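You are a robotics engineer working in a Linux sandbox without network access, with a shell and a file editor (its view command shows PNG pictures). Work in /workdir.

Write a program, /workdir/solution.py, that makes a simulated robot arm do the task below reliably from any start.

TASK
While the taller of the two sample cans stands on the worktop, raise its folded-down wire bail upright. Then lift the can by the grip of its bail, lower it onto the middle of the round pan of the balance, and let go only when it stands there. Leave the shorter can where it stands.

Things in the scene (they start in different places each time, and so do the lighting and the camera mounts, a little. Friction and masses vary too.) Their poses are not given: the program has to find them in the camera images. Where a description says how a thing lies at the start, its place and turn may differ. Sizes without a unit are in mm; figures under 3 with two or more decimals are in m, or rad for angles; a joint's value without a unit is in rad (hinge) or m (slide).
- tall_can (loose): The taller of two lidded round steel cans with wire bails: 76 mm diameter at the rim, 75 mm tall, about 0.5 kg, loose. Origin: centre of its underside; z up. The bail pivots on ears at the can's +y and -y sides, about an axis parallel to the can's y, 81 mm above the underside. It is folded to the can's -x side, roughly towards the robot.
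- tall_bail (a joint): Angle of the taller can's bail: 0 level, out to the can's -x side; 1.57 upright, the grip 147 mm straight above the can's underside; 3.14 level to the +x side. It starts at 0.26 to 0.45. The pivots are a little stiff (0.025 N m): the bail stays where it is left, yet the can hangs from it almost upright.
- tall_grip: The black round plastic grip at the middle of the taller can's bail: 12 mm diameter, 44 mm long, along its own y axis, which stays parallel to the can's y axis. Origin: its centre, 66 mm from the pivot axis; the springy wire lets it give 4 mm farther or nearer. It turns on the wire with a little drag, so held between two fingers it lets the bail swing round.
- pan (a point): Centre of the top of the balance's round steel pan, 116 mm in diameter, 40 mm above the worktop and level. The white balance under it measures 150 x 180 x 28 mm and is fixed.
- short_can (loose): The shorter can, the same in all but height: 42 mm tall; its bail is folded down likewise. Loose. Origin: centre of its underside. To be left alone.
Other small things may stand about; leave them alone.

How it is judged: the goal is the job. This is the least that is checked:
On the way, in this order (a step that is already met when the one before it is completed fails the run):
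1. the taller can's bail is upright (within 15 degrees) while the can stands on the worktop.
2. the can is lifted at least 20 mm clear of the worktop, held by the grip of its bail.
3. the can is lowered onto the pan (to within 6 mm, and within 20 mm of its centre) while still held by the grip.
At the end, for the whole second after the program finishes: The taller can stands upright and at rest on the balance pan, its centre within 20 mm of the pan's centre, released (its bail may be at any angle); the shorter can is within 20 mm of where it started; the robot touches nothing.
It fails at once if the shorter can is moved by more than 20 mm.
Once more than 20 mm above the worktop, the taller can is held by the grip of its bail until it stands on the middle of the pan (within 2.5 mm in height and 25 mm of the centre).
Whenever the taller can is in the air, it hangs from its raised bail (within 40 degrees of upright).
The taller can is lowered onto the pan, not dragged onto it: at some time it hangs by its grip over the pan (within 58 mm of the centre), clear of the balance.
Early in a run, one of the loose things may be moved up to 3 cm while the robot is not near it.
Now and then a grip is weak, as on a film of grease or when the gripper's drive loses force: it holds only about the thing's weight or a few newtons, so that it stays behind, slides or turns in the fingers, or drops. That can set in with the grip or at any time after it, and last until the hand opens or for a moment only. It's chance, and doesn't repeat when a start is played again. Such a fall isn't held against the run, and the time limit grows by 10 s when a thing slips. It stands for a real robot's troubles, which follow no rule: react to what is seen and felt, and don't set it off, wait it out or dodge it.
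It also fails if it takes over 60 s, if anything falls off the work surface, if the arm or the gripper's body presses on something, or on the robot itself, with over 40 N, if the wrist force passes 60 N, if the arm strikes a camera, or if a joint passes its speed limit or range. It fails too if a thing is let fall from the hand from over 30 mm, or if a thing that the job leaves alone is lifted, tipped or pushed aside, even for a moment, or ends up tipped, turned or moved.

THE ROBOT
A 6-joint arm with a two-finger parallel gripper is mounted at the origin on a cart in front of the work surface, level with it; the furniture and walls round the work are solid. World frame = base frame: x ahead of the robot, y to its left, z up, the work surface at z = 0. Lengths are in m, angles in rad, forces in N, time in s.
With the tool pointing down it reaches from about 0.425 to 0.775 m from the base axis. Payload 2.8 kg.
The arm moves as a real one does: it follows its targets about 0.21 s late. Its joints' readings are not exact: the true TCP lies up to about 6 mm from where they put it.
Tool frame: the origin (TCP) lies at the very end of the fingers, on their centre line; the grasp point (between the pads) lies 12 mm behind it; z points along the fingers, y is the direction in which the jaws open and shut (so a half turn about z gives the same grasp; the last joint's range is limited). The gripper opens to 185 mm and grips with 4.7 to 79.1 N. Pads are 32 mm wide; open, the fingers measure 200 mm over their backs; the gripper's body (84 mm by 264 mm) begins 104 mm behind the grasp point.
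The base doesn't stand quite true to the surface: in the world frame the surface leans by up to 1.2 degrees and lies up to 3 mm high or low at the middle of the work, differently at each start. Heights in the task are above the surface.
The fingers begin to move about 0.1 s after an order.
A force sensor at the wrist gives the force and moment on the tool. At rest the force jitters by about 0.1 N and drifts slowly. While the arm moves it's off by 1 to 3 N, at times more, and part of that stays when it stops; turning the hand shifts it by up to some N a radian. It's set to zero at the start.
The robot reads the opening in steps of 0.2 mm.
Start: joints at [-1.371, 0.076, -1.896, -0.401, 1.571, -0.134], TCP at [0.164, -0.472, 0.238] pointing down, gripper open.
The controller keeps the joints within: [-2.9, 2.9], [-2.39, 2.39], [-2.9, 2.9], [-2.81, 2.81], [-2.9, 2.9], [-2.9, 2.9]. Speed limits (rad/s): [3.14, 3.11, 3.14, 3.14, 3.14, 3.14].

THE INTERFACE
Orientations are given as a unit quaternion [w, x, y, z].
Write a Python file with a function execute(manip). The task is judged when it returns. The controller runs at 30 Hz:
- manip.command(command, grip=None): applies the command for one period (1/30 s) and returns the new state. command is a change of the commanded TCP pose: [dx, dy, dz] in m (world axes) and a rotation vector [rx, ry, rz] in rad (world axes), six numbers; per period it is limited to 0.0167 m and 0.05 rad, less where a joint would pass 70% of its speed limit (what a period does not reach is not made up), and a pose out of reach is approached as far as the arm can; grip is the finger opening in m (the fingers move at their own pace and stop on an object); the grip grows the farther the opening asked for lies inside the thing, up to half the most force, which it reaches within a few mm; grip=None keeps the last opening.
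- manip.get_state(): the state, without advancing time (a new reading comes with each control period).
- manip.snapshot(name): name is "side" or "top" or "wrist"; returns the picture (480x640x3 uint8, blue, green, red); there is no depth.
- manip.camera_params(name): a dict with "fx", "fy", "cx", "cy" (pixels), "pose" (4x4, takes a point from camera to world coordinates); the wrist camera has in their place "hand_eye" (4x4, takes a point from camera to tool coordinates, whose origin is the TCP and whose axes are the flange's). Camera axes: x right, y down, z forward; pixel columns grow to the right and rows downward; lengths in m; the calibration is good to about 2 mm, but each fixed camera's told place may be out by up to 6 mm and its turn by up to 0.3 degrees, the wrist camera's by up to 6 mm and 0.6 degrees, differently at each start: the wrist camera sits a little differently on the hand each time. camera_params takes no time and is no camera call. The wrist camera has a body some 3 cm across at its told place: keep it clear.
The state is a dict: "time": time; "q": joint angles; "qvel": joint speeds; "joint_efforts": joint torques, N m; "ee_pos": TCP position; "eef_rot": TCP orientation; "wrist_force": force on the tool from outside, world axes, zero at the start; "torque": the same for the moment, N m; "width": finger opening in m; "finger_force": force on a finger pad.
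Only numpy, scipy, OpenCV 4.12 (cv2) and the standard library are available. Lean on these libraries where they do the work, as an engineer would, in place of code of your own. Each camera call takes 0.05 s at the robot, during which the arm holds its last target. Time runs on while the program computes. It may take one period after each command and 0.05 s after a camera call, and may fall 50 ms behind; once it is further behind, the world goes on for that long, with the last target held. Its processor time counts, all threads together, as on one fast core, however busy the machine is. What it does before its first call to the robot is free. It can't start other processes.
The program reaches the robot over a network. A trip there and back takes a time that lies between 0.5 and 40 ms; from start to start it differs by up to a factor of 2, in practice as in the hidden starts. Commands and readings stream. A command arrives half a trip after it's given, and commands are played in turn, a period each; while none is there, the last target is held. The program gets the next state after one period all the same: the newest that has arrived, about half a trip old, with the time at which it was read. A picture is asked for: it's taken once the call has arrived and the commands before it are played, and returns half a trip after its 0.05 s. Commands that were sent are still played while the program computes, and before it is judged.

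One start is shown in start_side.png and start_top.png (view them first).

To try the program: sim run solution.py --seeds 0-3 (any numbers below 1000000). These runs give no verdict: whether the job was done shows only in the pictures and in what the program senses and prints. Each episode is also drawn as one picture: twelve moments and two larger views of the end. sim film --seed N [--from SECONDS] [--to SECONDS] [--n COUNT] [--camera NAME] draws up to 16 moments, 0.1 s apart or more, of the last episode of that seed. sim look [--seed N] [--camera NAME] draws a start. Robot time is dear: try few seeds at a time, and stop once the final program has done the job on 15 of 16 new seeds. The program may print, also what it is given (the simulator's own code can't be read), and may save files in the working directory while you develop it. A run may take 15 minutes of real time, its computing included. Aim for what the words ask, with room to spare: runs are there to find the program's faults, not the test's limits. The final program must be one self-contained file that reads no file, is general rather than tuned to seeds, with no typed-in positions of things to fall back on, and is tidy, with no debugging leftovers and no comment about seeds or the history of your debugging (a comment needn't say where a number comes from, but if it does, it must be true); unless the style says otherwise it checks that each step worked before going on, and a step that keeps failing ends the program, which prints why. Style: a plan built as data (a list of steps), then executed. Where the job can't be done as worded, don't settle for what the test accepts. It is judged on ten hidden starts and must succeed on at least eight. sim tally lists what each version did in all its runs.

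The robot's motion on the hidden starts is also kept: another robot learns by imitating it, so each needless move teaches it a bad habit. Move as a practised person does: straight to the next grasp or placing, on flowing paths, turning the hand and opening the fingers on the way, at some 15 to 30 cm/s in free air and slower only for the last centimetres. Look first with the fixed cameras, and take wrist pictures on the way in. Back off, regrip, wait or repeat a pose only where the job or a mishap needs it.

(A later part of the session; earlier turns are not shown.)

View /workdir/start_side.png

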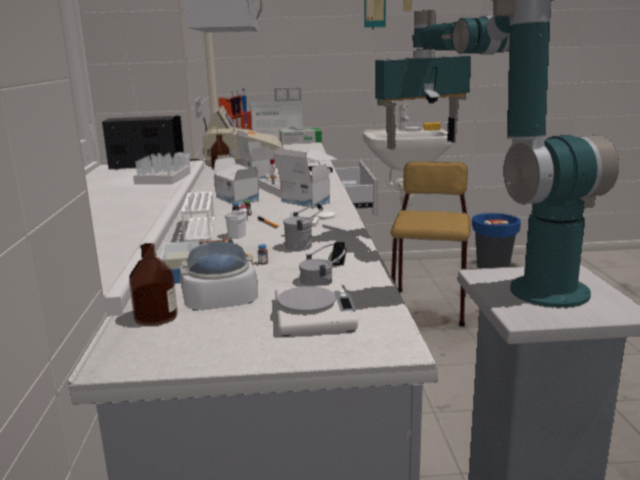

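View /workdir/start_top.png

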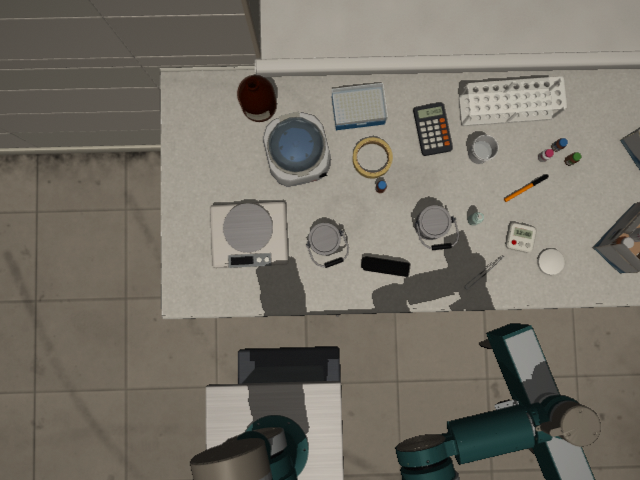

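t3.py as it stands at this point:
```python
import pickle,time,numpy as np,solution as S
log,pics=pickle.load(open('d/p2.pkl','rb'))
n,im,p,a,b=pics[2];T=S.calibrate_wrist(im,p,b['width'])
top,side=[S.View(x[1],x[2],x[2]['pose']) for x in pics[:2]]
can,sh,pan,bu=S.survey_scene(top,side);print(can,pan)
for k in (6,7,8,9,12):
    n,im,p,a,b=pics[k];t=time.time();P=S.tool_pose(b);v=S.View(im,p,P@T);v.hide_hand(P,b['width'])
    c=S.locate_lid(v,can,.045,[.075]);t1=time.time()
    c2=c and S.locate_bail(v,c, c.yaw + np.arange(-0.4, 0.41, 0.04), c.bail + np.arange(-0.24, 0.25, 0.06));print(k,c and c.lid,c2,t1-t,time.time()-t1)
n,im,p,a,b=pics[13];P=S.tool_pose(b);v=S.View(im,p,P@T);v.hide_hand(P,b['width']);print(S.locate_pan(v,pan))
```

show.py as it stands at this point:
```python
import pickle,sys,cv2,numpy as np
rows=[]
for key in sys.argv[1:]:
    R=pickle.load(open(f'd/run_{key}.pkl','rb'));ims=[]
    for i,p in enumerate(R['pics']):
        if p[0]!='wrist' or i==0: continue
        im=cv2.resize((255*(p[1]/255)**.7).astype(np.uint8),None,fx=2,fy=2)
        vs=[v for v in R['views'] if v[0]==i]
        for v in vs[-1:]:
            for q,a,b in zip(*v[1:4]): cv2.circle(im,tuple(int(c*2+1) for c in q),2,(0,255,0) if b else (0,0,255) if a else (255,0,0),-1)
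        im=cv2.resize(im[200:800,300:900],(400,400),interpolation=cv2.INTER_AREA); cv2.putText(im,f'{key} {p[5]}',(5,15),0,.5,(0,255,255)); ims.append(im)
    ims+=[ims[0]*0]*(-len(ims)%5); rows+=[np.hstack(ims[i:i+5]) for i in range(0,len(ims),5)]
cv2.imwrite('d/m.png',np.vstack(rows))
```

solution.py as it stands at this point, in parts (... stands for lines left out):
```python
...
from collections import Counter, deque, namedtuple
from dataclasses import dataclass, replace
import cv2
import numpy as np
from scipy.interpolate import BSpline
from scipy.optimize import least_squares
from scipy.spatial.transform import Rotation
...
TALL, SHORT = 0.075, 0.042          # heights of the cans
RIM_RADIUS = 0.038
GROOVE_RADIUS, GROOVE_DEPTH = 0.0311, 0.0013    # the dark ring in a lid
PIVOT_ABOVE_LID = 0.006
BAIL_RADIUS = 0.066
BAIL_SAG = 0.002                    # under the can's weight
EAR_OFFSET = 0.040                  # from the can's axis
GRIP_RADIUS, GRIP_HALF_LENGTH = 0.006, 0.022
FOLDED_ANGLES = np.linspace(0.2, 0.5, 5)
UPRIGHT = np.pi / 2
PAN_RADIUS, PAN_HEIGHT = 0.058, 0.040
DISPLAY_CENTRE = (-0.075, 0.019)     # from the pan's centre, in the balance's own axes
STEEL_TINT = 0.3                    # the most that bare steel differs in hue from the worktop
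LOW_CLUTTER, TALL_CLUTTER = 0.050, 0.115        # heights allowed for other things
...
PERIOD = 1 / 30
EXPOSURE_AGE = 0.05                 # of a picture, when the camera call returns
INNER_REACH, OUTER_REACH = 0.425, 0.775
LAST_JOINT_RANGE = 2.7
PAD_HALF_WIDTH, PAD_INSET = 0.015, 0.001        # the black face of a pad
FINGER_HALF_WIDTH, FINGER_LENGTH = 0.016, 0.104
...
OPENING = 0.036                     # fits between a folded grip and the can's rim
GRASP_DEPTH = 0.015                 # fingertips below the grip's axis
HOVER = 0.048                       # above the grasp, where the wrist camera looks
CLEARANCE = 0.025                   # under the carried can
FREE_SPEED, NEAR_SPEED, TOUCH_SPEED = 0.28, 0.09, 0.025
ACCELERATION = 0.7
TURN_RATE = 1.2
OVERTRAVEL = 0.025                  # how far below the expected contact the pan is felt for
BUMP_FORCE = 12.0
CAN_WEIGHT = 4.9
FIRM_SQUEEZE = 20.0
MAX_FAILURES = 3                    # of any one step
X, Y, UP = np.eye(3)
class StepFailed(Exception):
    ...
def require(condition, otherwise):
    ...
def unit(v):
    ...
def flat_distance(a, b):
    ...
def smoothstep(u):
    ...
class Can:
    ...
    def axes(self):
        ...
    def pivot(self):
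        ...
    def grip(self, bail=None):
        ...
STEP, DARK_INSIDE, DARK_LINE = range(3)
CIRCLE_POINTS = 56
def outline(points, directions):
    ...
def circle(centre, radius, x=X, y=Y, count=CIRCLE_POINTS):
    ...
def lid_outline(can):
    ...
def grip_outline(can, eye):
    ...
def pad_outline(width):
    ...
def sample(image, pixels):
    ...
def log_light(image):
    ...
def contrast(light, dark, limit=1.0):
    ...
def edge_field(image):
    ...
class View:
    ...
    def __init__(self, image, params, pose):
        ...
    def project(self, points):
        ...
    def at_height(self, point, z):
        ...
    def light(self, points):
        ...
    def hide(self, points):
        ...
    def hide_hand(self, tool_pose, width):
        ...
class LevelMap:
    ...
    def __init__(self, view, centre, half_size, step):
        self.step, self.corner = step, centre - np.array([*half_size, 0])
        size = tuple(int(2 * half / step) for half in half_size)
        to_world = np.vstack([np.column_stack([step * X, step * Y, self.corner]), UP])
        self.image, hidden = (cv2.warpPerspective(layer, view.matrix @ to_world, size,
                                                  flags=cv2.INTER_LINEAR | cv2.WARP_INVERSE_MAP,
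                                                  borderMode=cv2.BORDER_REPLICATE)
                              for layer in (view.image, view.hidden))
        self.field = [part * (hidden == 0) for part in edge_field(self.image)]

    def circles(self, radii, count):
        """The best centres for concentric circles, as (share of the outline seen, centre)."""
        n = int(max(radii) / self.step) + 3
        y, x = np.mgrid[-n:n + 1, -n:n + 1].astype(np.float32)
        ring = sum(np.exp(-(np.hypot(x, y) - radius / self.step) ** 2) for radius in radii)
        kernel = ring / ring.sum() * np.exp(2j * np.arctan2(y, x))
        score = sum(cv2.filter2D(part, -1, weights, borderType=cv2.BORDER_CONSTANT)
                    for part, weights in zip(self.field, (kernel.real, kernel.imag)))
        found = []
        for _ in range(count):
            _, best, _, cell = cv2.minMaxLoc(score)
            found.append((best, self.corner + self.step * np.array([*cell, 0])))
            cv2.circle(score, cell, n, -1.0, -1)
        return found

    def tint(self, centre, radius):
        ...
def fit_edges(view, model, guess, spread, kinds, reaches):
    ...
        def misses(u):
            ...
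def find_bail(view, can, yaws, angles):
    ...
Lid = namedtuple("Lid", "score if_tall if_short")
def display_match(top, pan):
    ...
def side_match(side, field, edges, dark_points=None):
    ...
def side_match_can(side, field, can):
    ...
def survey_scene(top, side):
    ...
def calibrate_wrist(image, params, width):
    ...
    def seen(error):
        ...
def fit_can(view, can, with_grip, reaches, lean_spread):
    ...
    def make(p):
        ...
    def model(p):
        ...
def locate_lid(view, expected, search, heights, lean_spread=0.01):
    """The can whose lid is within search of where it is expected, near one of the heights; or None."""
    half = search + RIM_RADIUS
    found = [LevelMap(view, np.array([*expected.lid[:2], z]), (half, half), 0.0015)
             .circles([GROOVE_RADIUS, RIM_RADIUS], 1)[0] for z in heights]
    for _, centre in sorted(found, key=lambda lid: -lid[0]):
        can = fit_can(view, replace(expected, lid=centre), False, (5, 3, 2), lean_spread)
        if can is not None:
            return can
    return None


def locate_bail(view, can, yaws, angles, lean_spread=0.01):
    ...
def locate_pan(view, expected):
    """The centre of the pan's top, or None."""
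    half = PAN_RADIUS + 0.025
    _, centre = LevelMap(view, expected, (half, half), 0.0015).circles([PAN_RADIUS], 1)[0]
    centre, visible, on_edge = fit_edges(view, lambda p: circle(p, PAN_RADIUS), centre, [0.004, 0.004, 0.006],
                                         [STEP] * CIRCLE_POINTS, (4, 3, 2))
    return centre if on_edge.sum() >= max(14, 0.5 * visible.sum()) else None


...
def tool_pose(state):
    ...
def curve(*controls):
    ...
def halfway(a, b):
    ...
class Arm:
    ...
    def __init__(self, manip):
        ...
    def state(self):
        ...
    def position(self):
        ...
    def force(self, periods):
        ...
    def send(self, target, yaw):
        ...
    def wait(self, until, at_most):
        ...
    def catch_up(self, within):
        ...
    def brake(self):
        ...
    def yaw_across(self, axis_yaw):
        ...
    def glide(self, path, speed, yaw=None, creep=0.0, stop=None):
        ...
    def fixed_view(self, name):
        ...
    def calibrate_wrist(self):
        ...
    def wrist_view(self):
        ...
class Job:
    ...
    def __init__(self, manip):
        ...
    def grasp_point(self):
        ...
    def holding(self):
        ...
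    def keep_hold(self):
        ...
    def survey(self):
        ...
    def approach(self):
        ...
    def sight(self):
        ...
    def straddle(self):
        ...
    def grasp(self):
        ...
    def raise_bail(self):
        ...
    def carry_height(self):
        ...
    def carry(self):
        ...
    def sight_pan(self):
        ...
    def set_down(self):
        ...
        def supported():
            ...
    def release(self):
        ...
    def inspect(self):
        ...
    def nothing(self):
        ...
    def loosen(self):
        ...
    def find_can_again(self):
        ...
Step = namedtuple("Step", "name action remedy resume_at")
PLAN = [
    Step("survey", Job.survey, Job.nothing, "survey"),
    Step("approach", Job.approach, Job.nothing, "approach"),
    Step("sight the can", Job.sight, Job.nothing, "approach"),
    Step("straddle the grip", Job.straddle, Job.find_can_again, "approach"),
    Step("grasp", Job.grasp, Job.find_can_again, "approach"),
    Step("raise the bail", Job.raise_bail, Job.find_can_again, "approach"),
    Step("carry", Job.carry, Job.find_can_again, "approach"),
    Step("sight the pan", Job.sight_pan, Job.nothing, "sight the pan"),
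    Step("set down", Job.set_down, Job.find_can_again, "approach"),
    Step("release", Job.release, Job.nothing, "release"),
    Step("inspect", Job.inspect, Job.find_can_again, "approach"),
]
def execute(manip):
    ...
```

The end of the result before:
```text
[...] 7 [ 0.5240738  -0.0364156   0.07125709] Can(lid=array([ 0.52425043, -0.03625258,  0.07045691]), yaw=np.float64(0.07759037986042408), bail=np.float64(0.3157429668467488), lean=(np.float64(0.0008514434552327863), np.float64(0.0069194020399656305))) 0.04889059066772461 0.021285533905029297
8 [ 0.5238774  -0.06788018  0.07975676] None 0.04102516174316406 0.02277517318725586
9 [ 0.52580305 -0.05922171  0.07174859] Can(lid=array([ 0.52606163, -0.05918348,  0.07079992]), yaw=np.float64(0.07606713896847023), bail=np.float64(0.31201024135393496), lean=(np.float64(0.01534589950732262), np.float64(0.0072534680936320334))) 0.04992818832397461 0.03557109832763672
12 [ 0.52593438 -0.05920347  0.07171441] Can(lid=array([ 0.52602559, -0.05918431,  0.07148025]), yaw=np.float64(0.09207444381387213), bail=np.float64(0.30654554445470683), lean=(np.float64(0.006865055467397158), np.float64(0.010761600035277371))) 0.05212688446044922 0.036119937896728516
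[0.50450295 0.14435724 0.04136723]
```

```bash
cd /workdir; python3 - <<'E'
s=open('solution.py').read()
a=s.index('        self.field = [part');b=s.index('        found = []\n')
s=s[:a]+'''        self.in_view = hidden == 0
        self.field = [part * self.in_view for part in edge_field(self.image)]

    def circles(self, radii, count, dark_line=None):
        """The best centres for concentric circles, as (share of the outline seen, centre).

        If dark_line is the radius of a thin dark ring, its share is added to the score.
        """
        n = int(max(radii) / self.step) + 3
        y, x = np.mgrid[-n:n + 1, -n:n + 1].astype(np.float32)

        def ring(radius):
            weights = np.exp(-(np.hypot(x, y) - radius / self.step) ** 2)
            return weights / weights.sum()

        def gather(layer, weights):
            return cv2.filter2D(layer, -1, weights, borderType=cv2.BORDER_CONSTANT)

        kernel = sum(map(ring, radii)) / len(radii) * np.exp(2j * np.arctan2(y, x))
        score = gather(self.field[0], kernel.real) + gather(self.field[1], kernel.imag)
        if dark_line is not None:
            light = log_light(cv2.cvtColor(self.image, cv2.COLOR_BGR2GRAY))
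            lines = cv2.morphologyEx(light, cv2.MORPH_BLACKHAT, np.ones((4, 4), np.uint8)[1:, 1:], iterations=2)
            score += gather(np.clip(lines / 0.06, 0, 1) * self.in_view, ring(dark_line))
'''.replace("np.ones((4, 4), np.uint8)[1:, 1:], iterations=2","np.ones((5, 5), np.uint8)")+s[b:]
s=s.replace('''(half, half), 0.0015)
             .circles([GROOVE_RADIUS, RIM_RADIUS], 1)[0]''','''(half, half), 0.0012)
             .circles([GROOVE_RADIUS, RIM_RADIUS], 1, GROOVE_RADIUS)[0]''')
s=s.replace('''for layer in (view.image, view.hidden))''','''for layer in (cv2.GaussianBlur(view.image, (3, 3), 0.5), view.hidden))''') if 0 else s
open('solution.py','w').write(s)
E
python3 t3.py; python3 mkdev.py; sim run dev.py --seeds 0-1
```

```text
Can(lid=array([ 0.52705195, -0.04545522,  0.075     ]), yaw=0.040000000000000924, bail=0.35, lean=(0.0, 0.0)) [0.51304623 0.1479859  0.04      ]
6 [ 0.52598255 -0.03212675  0.07351017] Can(lid=array([ 0.52686178, -0.03070891,  0.07025227]), yaw=np.float64(0.07571376703241436), bail=np.float64(0.31806521540800753), lean=(np.float64(-0.008899449274895088), np.float64(0.004542740685569252))) 0.06480073928833008 0.033269643783569336
7 [ 0.52407269 -0.03641459  0.07126194] Can(lid=array([ 0.52425162, -0.03624871,  0.07044793]), yaw=np.float64(0.07736797331073161), bail=np.float64(0.31581587829444624), lean=(np.float64(0.0009182723356660225), np.float64(0.006780082445938921))) 0.05630183219909668 0.028332233428955078
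8 [ 0.52629343 -0.05932235  0.07062227] Can(lid=array([ 0.52639984, -0.05923825,  0.06990047]), yaw=np.float64(0.07887348693788337), bail=np.float64(0.3271663775725532), lean=(np.float64(0.013864464871095708), np.float64(0.0006601860500572493))) 0.08106303215026855 0.03229498863220215
9 [ 0.52581766 -0.05921644  0.07173279] Can(lid=array([ 0.52605174, -0.05918778,  0.0709003 ]), yaw=np.float64(0.0756083888512507), bail=np.float64(0.3109943183864596), lean=(np.float64(0.017958406635326326), np.float64(0.008613107995318735))) 0.05733895301818848 0.024222135543823242
12 [ 0.52592323 -0.05920712  0.07175541] Can(lid=array([ 0.52599393, -0.05920949,  0.07162894]), yaw=np.float64(0.09187015535714384), bail=np.float64(0.30440530270061505), lean=(np.float64(0.006792698903967345), np.float64(0.013922146215538101))) 0.05790591239929199 0.03338789939880371
[0.50450295 0.14435724 0.04136723]
seed 0: ran (10.47 s, 0.17 s of it while the program computed)
  peaks (forces smoothed over 0.04 s; joint_speed as a share of its limit): {'wrist_N': 8.09, 'joint_speed': 0.28}
  printed:
     0.00 survey         lid [ 0.5271 -0.0455  0.075 ] yaw 0.040 bail 0.350 lean [0. 0.] pan [0.513 0.148 0.04 ] tcp [ 0.1637 -0.4719  0.2377] F [0. 0. 0.] w 0.1846 ff 0
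     0.41 approach       lid [ 0.5271 -0.0455  0.075 ] yaw 0.040 bail 0.350 lean [0. 0.] pan [0.513 0.148 0.04 ] tcp [ 0.4631 -0.056   0.1557] F [ 2.4  0.8 -1.3] w 0.0360 ff 0
     2.81 sight          lid [ 0.5232 -0.0426  0.0728] yaw 0.086 bail 0.310 lean [0.   0.01] pan [0.513  0.148  0.0378] tcp [ 0.4642 -0.0522  0.1488] F [ 2.1  0.2 -0.7] w 0.0360 ff 0
     2.88 straddle       lid [ 0.5233 -0.0416  0.0715] yaw 0.072 bail 0.325 lean [ 0.01 -0.01] pan [0.513  0.148  0.0378] tcp [ 0.4608 -0.0481  0.0882] F [ 1.3 -0.5 -0.3] w 0.0360 ff 0
     3.80 grasp          lid [ 0.5233 -0.0416  0.0715] yaw 0.072 bail 0.325 lean [ 0.01 -0.01] pan [0.513  0.148  0.0378] tcp [ 0.461  -0.0481  0.0848] F [ 1.3 -0.5  0.4] w 0.0113 ff 40
     4.13 raise_bail     lid [ 0.5224 -0.0406  0.0732] yaw 0.072 bail 1.581 lean [0.01 0.  ] pan [0.513  0.148  0.0378] tcp [ 0.52   -0.0426  0.129 ] F [ 1.3  0.9 -0.1] w 0.0113 ff 40
     5.38 carry          lid [ 0.5224 -0.0406  0.0732] yaw 0.072 bail 1.581 lean [0.01 0.  ] pan [0.513  0.148  0.0378] tcp [0.5122 0.1311 0.2042] F [ 1.8  1.  -5.7] w 0.0113 ff 40
     6.88 sight_pan      lid [ 0.5224 -0.0406  0.0732] yaw 0.072 bail 1.581 lean [0.01 0.  ] pan [0.505  0.1436 0.0454] tcp [0.5124 0.1392 0.2018] F [ 1.3  1.  -5.7] w 0.0113 ff 40
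     6.97 set_down       lid [0.5058 0.1442 0.1128] yaw 0.072 bail 1.581 lean [0.01 0.  ] pan [0.505  0.1436 0.0454] tcp [0.5058 0.1442 0.1718] F [1.2 0.7 0.5] w 0.0113 ff 40
     8.23 release        lid [0.5058 0.1442 0.1128] yaw 0.072 bail 1.581 lean [0.01 0.  ] pan [0.505  0.1436 0.0454] tcp [0.5064 0.1433 0.2137] F [ 1.2 -1.   1.2] w 0.0360 ff 0
     9.07 inspect        lid [0.5036 0.1453 0.1125] yaw 0.072 bail 1.581 lean [ 0.01 -0.  ] pan [0.505  0.1436 0.0454] tcp [0.5064 0.1433 0.219 ] F [ 1.2 -0.8  0.9] w 0.0360 ff 0
    Done: the taller can stands on the pan.
    rec 370397
seed 1: ran (10.24 s, 0.2 s of it while the program computed)
  peaks (forces smoothed over 0.04 s; joint_speed as a share of its limit): {'wrist_N': 6.44, 'joint_speed': 0.26}
  printed:
     0.00 survey         lid [ 0.4058 -0.3162  0.075 ] yaw 0.600 bail 0.350 lean [0. 0.] pan [0.4867 0.1197 0.04  ] tcp [ 0.1637 -0.4719  0.2377] F [0. 0. 0.] w 0.1846 ff 0
     0.42 approach       lid [ 0.4058 -0.3162  0.075 ] yaw 0.600 bail 0.350 lean [0. 0.] pan [0.4867 0.1197 0.04  ] tcp [ 0.3509 -0.3549  0.157 ] F [0.6 1.7 0. ] w 0.0360 ff 0
     1.82 sight          lid [ 0.4087 -0.3269  0.0689] yaw 0.559 bail 0.378 lean [-0.    0.03] pan [0.4867 0.1197 0.0339] tcp [ 0.3529 -0.3528  0.1486] F [1.4 1.7 0. ] w 0.0360 ff 0
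     1.91 straddle       lid [ 0.4085 -0.3268  0.0695] yaw 0.559 bail 0.385 lean [0.   0.02] pan [0.4867 0.1197 0.0339] tcp [ 0.3584 -0.3582  0.0892] F [ 0.8  0.5 -0.1] w 0.0360 ff 0
     2.79 grasp          lid [ 0.4085 -0.3268  0.0695] yaw 0.559 bail 0.385 lean [0.   0.02] pan [0.4867 0.1197 0.0339] tcp [ 0.3579 -0.3598  0.0877] F [0.7 0.5 0.2] w 0.0115 ff 37
     3.09 raise_bail     lid [ 0.41   -0.3264  0.0711] yaw 0.559 bail 1.553 lean [-0.02  0.02] pan [0.4867 0.1197 0.0339] tcp [ 0.4066 -0.3303  0.1282] F [ 0.1  1.  -0.2] w 0.0113 ff 40
     4.24 carry          lid [ 0.41   -0.3264  0.0711] yaw 0.559 bail 1.553 lean [-0.02  0.02] pan [0.4867 0.1197 0.0339] tcp [0.4867 0.1153 0.2091] F [ 0.8  1.5 -6. ] w 0.0113 ff 40
     6.91 sight_pan      lid [ 0.41   -0.3264  0.0711] yaw 0.559 bail 1.553 lean [-0.02  0.02] pan [0.4912 0.1131 0.0324] tcp [0.4866 0.1175 0.2023] F [ 0.5  1.3 -5.8] w 0.0113 ff 40
     6.99 set_down       lid [0.4911 0.1131 0.1068] yaw 0.559 bail 1.553 lean [-0.02  0.02] pan [0.4912 0.1131 0.0324] tcp [0.4911 0.1131 0.1658] F [0.6 1.5 0.1] w 0.0113 ff 40
     8.06 release        lid [0.4911 0.1131 0.1068] yaw 0.559 bail 1.553 lean [-0.02  0.02] pan [0.4912 0.1131 0.0324] tcp [0.4919 0.113  0.2054] F [ 1.  -0.1  0.4] w 0.0360 ff 0
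     8.86 inspect        lid [0.4888 0.1145 0.1059] yaw 0.559 bail 1.553 lean [-0.01  0.02] pan [0.4912 0.1131 0.0324] tcp [0.4921 0.1131 0.2114] F [ 0.6 -0.1  0.4] w 0.0360 ff 0
    Done: the taller can stands on the pan.
    rec 392821
seed 0 drawn, picture: /workdir/pics/film_17_0.png
seed 1 drawn, picture: /workdir/pics/film_17_1.png
2 run
```

View /workdir/pics/film_17_1.png

```bash
cd /workdir; python3 show.py 370397 392821; cat > tr.py <<'E'
import pickle,sys,numpy as np
np.set_printoptions(precision=4,suppress=True,linewidth=200)
R=pickle.load(open(f'd/run_{sys.argv[1]}.pkl','rb'));t0,t1,k=map(float,sys.argv[2:5]);prev=None
for i,(c,g,s) in enumerate(R['log']):
    v=0 if prev is None else np.linalg.norm(s['ee_pos']-prev['ee_pos'])/max(1e-3,s['time']-prev['time']);prev=s
    if t0<=s['time']<=t1 and i%k==0: print(f"{s['time']:.2f}",c,s['ee_pos'],f'v {v:.3f}',s['wrist_force'].round(1),f"{s['width']:.4f} {s['finger_force']:.1f}")
E
python3 tr.py 370397 2.2 9.2 2
```

View /workdir/d/m.png

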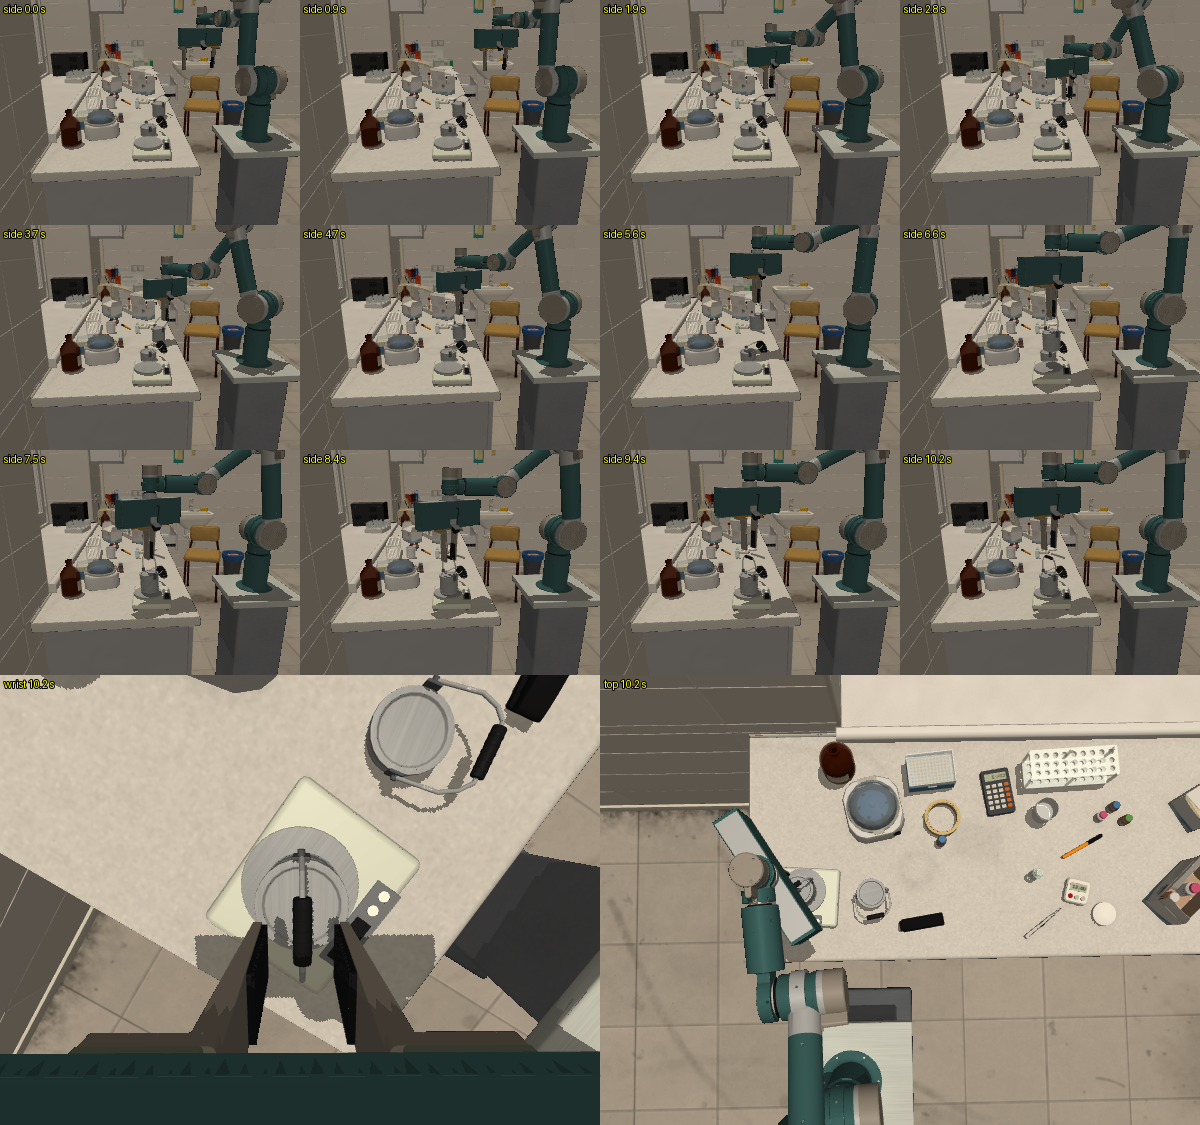

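```text
2.24 [ 0.4362 -0.1055  0.1882] [ 0.4079 -0.166   0.2033] v 0.279 [ 1.8 -1.2  0.4] 0.0360 0.0
2.31 [ 0.4442 -0.0896  0.1828] [ 0.4166 -0.1496  0.201 ] v 0.280 [1.2 0.5 1.4] 0.0360 0.0
2.38 [ 0.4518 -0.0745  0.1756] [ 0.4251 -0.1333  0.1981] v 0.280 [ 0.5 -0.9  0.3] 0.0360 0.0
2.44 [ 0.4577 -0.0628  0.1673] [ 0.4335 -0.1172  0.1943] v 0.278 [ 1.5  0.6 -0.6] 0.0360 0.0
2.51 [ 0.4617 -0.0548  0.1585] [ 0.4416 -0.1015  0.1894] v 0.273 [ 0.7 -0.9 -0.4] 0.0360 0.0
2.58 [ 0.464  -0.0501  0.1495] [ 0.4489 -0.0871  0.1832] v 0.254 [1.3 0.  0.8] 0.0360 0.0
2.64 [ 0.4649 -0.0484  0.1424] [ 0.455  -0.0749  0.1758] v 0.225 [1.9 0.3 0.1] 0.0360 0.0
2.71 [ 0.4651 -0.048   0.1381] [ 0.4594 -0.0653  0.1677] v 0.192 [ 1.8  1.1 -0.7] 0.0360 0.0
2.77 [ 0.4651 -0.0479  0.1368] [ 0.4622 -0.0585  0.1595] v 0.157 [ 2.6  0.8 -1.5] 0.0360 0.0
2.92 [ 0.4648 -0.0479  0.1359] [ 0.4645 -0.0512  0.1466] v 0.095 [ 2.2 -0.  -0.7] 0.0360 0.0
2.98 [ 0.4638 -0.048   0.1322] [ 0.4651 -0.05    0.1435] v 0.045 [ 1.6 -0.6 -0.1] 0.0360 0.0
3.05 [ 0.4627 -0.0481  0.1263] [ 0.4655 -0.0495  0.1414] v 0.031 [ 1.7 -0.7  0.4] 0.0360 0.0
3.12 [ 0.4621 -0.0481  0.1203] [ 0.4657 -0.0493  0.1391] v 0.039 [ 2.  -0.5  0.3] 0.0360 0.0
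3.18 [ 0.4616 -0.0481  0.1143] [ 0.4652 -0.0492  0.1353] v 0.064 [ 1.5 -0.8  0.3] 0.0360 0.0
3.25 [ 0.4613 -0.0481  0.1083] [ 0.4642 -0.049   0.1301] v 0.083 [ 1.6 -0.7  0.5] 0.0360 0.0
3.32 [ 0.4611 -0.0482  0.1023] [ 0.4634 -0.0487  0.1245] v 0.085 [ 1.9 -1.5 -0.1] 0.0360 0.0
3.38 [ 0.4609 -0.0482  0.0963] [ 0.4628 -0.0486  0.1189] v 0.086 [ 1.2 -0.6 -0.3] 0.0360 0.0
3.45 [ 0.4609 -0.0482  0.0903] [ 0.4624 -0.0485  0.1131] v 0.087 [ 1.1 -0.4  0.7] 0.0360 0.0
3.52 [ 0.4609 -0.0482  0.0861] [ 0.4621 -0.0484  0.1072] v 0.088 [ 1.7 -0.  -0.4] 0.0360 0.0
3.58 [ 0.4609 -0.0482  0.0848] [ 0.4619 -0.0484  0.1013] v 0.089 [ 1.3 -0.6 -0. ] 0.0360 0.0
3.65 [ 0.4609 -0.0482  0.0847] [ 0.4614 -0.0482  0.0957] v 0.082 [ 0.9 -0.4 -0.8] 0.0360 0.0
3.72 [ 0.4609 -0.0482  0.0847] [ 0.4609 -0.0481  0.0913] v 0.060 [ 1.  -0.5 -0.6] 0.0360 0.0
3.87 [ 0.4608 -0.047   0.0836] [ 0.461  -0.0481  0.0872] v 0.013 [ 1.4 -0.4 -0.3] 0.0360 0.0
3.93 [ 0.4607 -0.0464  0.083 ] [ 0.4612 -0.0482  0.0868] v 0.007 [ 1.1 -0.3 -0.3] 0.0360 0.0
4.00 [ 0.4607 -0.0464  0.083 ] [ 0.4614 -0.0482  0.0862] v 0.009 [ 1.  -0.2  0.1] 0.0295 0.0
4.07 [ 0.4607 -0.0464  0.083 ] [ 0.4612 -0.0482  0.0854] v 0.013 [ 1.3 -0.3  0.5] 0.0187 0.0
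4.13 [ 0.4607 -0.0464  0.083 ] [ 0.461  -0.0481  0.0848] v 0.009 [ 1.5 -1.7  0.4] 0.0113 39.6
4.20 [ 0.4615 -0.0463  0.0852] [ 0.461  -0.048   0.0845] v 0.004 [ 1.6 -1.9  0.6] 0.0113 39.5
4.27 [ 0.4635 -0.0462  0.0901] [ 0.461  -0.0478  0.0844] v 0.003 [ 1.5 -2.2  0.3] 0.0113 39.5
4.33 [ 0.4662 -0.0461  0.0955] [ 0.461  -0.0475  0.0843] v 0.005 [ 2.2 -2.3  1.5] 0.0113 39.6
4.40 [ 0.4695 -0.0459  0.1005] [ 0.4592 -0.0466  0.0836] v 0.032 [ 0.4 -1.5 -1.1] 0.0113 39.5
4.47 [ 0.4731 -0.0456  0.1052] [ 0.4598 -0.0461  0.0859] v 0.054 [ 0.5 -1.  -2.7] 0.0113 39.5
4.53 [ 0.4772 -0.0454  0.1096] [ 0.4631 -0.046   0.091 ] v 0.097 [ 1.1 -0.1 -1.4] 0.0113 39.5
4.60 [ 0.4817 -0.0451  0.1136] [ 0.4666 -0.0459  0.0961] v 0.091 [ 1.  -0.  -0.7] 0.0113 39.5
4.67 [ 0.4865 -0.0448  0.1172] [ 0.4701 -0.0457  0.1007] v 0.086 [ 0.5 -1.2 -1.1] 0.0113 39.5
4.73 [ 0.4916 -0.0444  0.1203] [ 0.4738 -0.0454  0.105 ] v 0.087 [ 0.7 -0.8 -0.1] 0.0113 39.5
4.80 [ 0.4969 -0.0441  0.123 ] [ 0.478  -0.0452  0.1091] v 0.088 [ 0.  -0.5 -0.9] 0.0113 39.5
4.87 [ 0.5025 -0.0437  0.1251] [ 0.4826 -0.0448  0.1128] v 0.088 [ 0.6 -0.4 -0.3] 0.0113 39.5
4.93 [ 0.5083 -0.0433  0.1268] [ 0.4876 -0.0445  0.1167] v 0.098 [ 0.8  1.  -0.5] 0.0113 39.5
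5.00 [ 0.5142 -0.0429  0.1279] [ 0.4932 -0.0442  0.121 ] v 0.107 [0.7 0.2 0. ] 0.0113 39.5
5.07 [ 0.5198 -0.0425  0.1284] [ 0.4989 -0.0439  0.1243] v 0.096 [ 0.5  0.3 -0.9] 0.0113 39.5
5.13 [ 0.5227 -0.0422  0.1285] [ 0.5045 -0.0435  0.1264] v 0.089 [-0.6  0.6 -1.1] 0.0113 39.5
5.20 [ 0.5233 -0.0422  0.1285] [ 0.51   -0.0431  0.1278] v 0.084 [ 0.5  0.3 -0.7] 0.0113 39.5
5.27 [ 0.5233 -0.0422  0.1285] [ 0.5148 -0.0428  0.1286] v 0.069 [ 1.3  0.3 -0.1] 0.0113 39.5
5.42 [ 0.5233 -0.0422  0.1293] [ 0.5207 -0.0426  0.129 ] v 0.034 [ 0.6  1.3 -0.6] 0.0113 39.5
5.48 [ 0.5233 -0.0422  0.1332] [ 0.5217 -0.0425  0.129 ] v 0.012 [ 0.6  0.9 -0.2] 0.0113 39.5
5.55 [ 0.5233 -0.042   0.1402] [ 0.5221 -0.0425  0.1292] v 0.006 [0.5 1.  0.4] 0.0113 39.5
5.62 [ 0.5233 -0.0415  0.1503] [ 0.5219 -0.0424  0.1294] v 0.005 [ 1.   1.1 -0.9] 0.0113 39.5
5.68 [ 0.5232 -0.0401  0.1634] [ 0.5216 -0.0423  0.1314] v 0.044 [ 2.2  0.7 -1.4] 0.0113 39.5
5.75 [ 0.523  -0.0371  0.1788] [ 0.5209 -0.042   0.1365] v 0.084 [ 2.  -1.1 -8.3] 0.0113 39.5
5.82 [ 0.5228 -0.0324  0.1914] [ 0.5204 -0.0413  0.1443] v 0.130 [ 1.2 -1.  -8. ] 0.0113 39.5
5.88 [ 0.5225 -0.0265  0.1999] [ 0.5207 -0.04    0.1553] v 0.177 [ 1.2 -1.9 -6.6] 0.0113 39.5
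5.95 [ 0.5221 -0.0198  0.2049] [ 0.5216 -0.0376  0.1679] v 0.197 [ 2.4 -1.  -5.6] 0.0113 39.5
6.02 [ 0.5217 -0.0116  0.2068] [ 0.5223 -0.0339  0.1799] v 0.183 [ 1.3 -0.7 -5.1] 0.0113 39.5
6.08 [ 0.5211 -0.0005  0.2068] [ 0.5226 -0.029   0.1896] v 0.156 [ 1.5 -0.3 -5.4] 0.0113 39.5
6.15 [0.5203 0.0137 0.2068] [ 0.5225 -0.0228  0.1963] v 0.134 [ 1.1 -1.1 -4.8] 0.0113 39.5
6.22 [0.5194 0.031  0.2068] [ 0.5219 -0.0146  0.2003] v 0.140 [ 1.1 -3.  -5.3] 0.0113 39.5
6.28 [0.5184 0.0496 0.2068] [ 0.5211 -0.0041  0.2026] v 0.171 [ 0.  -1.8 -5.8] 0.0113 39.5
6.35 [0.5173 0.0683 0.2068] [0.5203 0.0089 0.2038] v 0.205 [ 0.7 -1.8 -5.6] 0.0113 39.5
6.42 [0.5163 0.0869 0.2068] [0.5194 0.0241 0.2043] v 0.234 [-0.  -0.7 -7.3] 0.0113 39.5
6.48 [0.5154 0.1051 0.2068] [0.5185 0.0407 0.2047] v 0.254 [ 0.3 -1.4 -7.2] 0.0113 39.5
6.55 [0.5145 0.1204 0.2068] [0.5176 0.0581 0.2057] v 0.266 [-0.2 -1.8 -7.5] 0.0113 39.5
6.62 [0.5139 0.1325 0.2059] [0.5169 0.0759 0.2073] v 0.266 [ 0.9  0.2 -6.3] 0.0113 39.5
6.68 [0.5134 0.1413 0.2039] [0.5162 0.0929 0.2081] v 0.251 [ 3.   0.1 -5.4] 0.0113 39.5
6.75 [0.5131 0.1464 0.2008] [0.5153 0.1082 0.208 ] v 0.223 [ 1.4  0.4 -5.8] 0.0113 39.5
6.82 [0.513  0.1479 0.1977] [0.514  0.1211 0.2067] v 0.186 [ 1.8  0.7 -6.1] 0.0113 39.5
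6.88 [0.513  0.148  0.1968] [0.5122 0.1311 0.2042] v 0.145 [ 1.3  1.2 -5.7] 0.0113 39.5
7.03 [0.5114 0.1471 0.1954] [0.5131 0.1428 0.2006] v 0.050 [ 1.4 -0.2 -6.8] 0.0113 39.5
7.10 [0.509  0.1458 0.1909] [0.5138 0.1448 0.2001] v 0.028 [ 1.3  0.4 -6.9] 0.0113 39.5
7.17 [0.5079 0.1452 0.1875] [0.5145 0.1456 0.2   ] v 0.012 [ 1.8  0.5 -5. ] 0.0113 39.5
7.23 [0.5075 0.1449 0.1859] [0.5136 0.1456 0.1982] v 0.043 [ 1.8  0.3 -5.9] 0.0113 39.5
7.30 [0.5071 0.1448 0.1842] [0.5114 0.1452 0.1946] v 0.067 [ 1.4 -0.3 -6.8] 0.0113 39.5
7.37 [0.5068 0.1446 0.1826] [0.5094 0.1449 0.191 ] v 0.057 [ 1.3 -0.1 -6.9] 0.0113 39.5
7.43 [0.5066 0.1445 0.181 ] [0.5083 0.1448 0.1884] v 0.040 [ 1.  -0.  -6.9] 0.0113 39.5
7.50 [0.5063 0.1443 0.1793] [0.5077 0.1447 0.1864] v 0.029 [ 1.1 -0.3 -6.5] 0.0113 39.5
7.57 [0.5061 0.1442 0.1777] [0.5073 0.1446 0.1846] v 0.026 [ 1.3 -0.1 -6.7] 0.0113 39.5
7.63 [0.5059 0.1441 0.176 ] [0.507  0.1446 0.1829] v 0.026 [ 1.3 -0.2 -6.6] 0.0113 39.5
7.70 [0.5058 0.144  0.1744] [0.5067 0.1445 0.1812] v 0.026 [ 1.3 -0.1 -6.7] 0.0113 39.5
7.77 [0.5056 0.144  0.1727] [0.5064 0.1445 0.1795] v 0.026 [ 1.1 -0.1 -6.5] 0.0113 39.5
7.83 [0.5055 0.1439 0.171 ] [0.5061 0.1444 0.1778] v 0.026 [ 1.3 -0.1 -6.4] 0.0113 39.5
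7.90 [0.5054 0.1438 0.1694] [0.5059 0.1444 0.1761] v 0.026 [ 1.2  0.1 -6.3] 0.0113 39.5
7.97 [0.5053 0.1438 0.1677] [0.506  0.1445 0.1748] v 0.017 [ 0.4  0.4 -0.4] 0.0113 39.5
8.03 [0.5053 0.1438 0.1744] [0.5065 0.1445 0.1739] v 0.016 [ 0.7 -0.1 -0.4] 0.0113 39.5
8.10 [0.5053 0.1438 0.1744] [0.5063 0.1445 0.1724] v 0.025 [ 2.2  0.7 -0.3] 0.0113 39.5
8.17 [0.5053 0.1438 0.1744] [0.506  0.1444 0.172 ] v 0.003 [1.  0.5 0.6] 0.0113 39.5
8.23 [0.5053 0.1438 0.1744] [0.5058 0.1442 0.1718] v 0.009 [2.  1.  0.5] 0.0113 39.5
8.30 [0.5053 0.1438 0.1744] [0.5046 0.1438 0.1711] v 0.021 [ 2.   0.7 -0.4] 0.0113 39.5
8.37 [0.5053 0.1438 0.1744] [0.5039 0.1435 0.1711] v 0.011 [ 1.4  0.5 -0.6] 0.0113 39.5
8.43 [0.5053 0.1438 0.1744] [0.504  0.1433 0.172 ] v 0.016 [ 0.8 -0.8  0.1] 0.0178 0.0
8.50 [0.5053 0.1438 0.1752] [0.5045 0.1432 0.1731] v 0.019 [ 1.4 -0.3  0.1] 0.0286 0.0
8.57 [0.5053 0.1438 0.1791] [0.5049 0.1431 0.174 ] v 0.012 [ 1.5 -0.3 -0.1] 0.0341 0.0
8.63 [0.5053 0.1438 0.1861] [0.5049 0.1431 0.1746] v 0.010 [ 1.4 -0.7 -0.7] 0.0355 0.0
8.70 [0.5053 0.1438 0.1962] [0.5046 0.1431 0.176 ] v 0.027 [ 1.2 -0.7 -0.6] 0.0360 0.0
8.77 [0.5053 0.1438 0.2074] [0.5044 0.143  0.1794] v 0.060 [ 2.1 -0.3 -1.3] 0.0360 0.0
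8.83 [0.5053 0.1438 0.2154] [0.5045 0.143  0.1855] v 0.101 [ 1.  -0.2 -1.5] 0.0360 0.0
8.90 [0.5053 0.1438 0.2203] [0.505  0.1431 0.1937] v 0.130 [ 1.2 -1.  -0.6] 0.0360 0.0
8.97 [0.5053 0.1438 0.2221] [0.5057 0.1432 0.2026] v 0.133 [ 0.7 -1.4  1.2] 0.0360 0.0
9.03 [0.5053 0.1438 0.2224] [0.5062 0.1433 0.2105] v 0.113 [ 1.2 -1.   2. ] 0.0360 0.0
```

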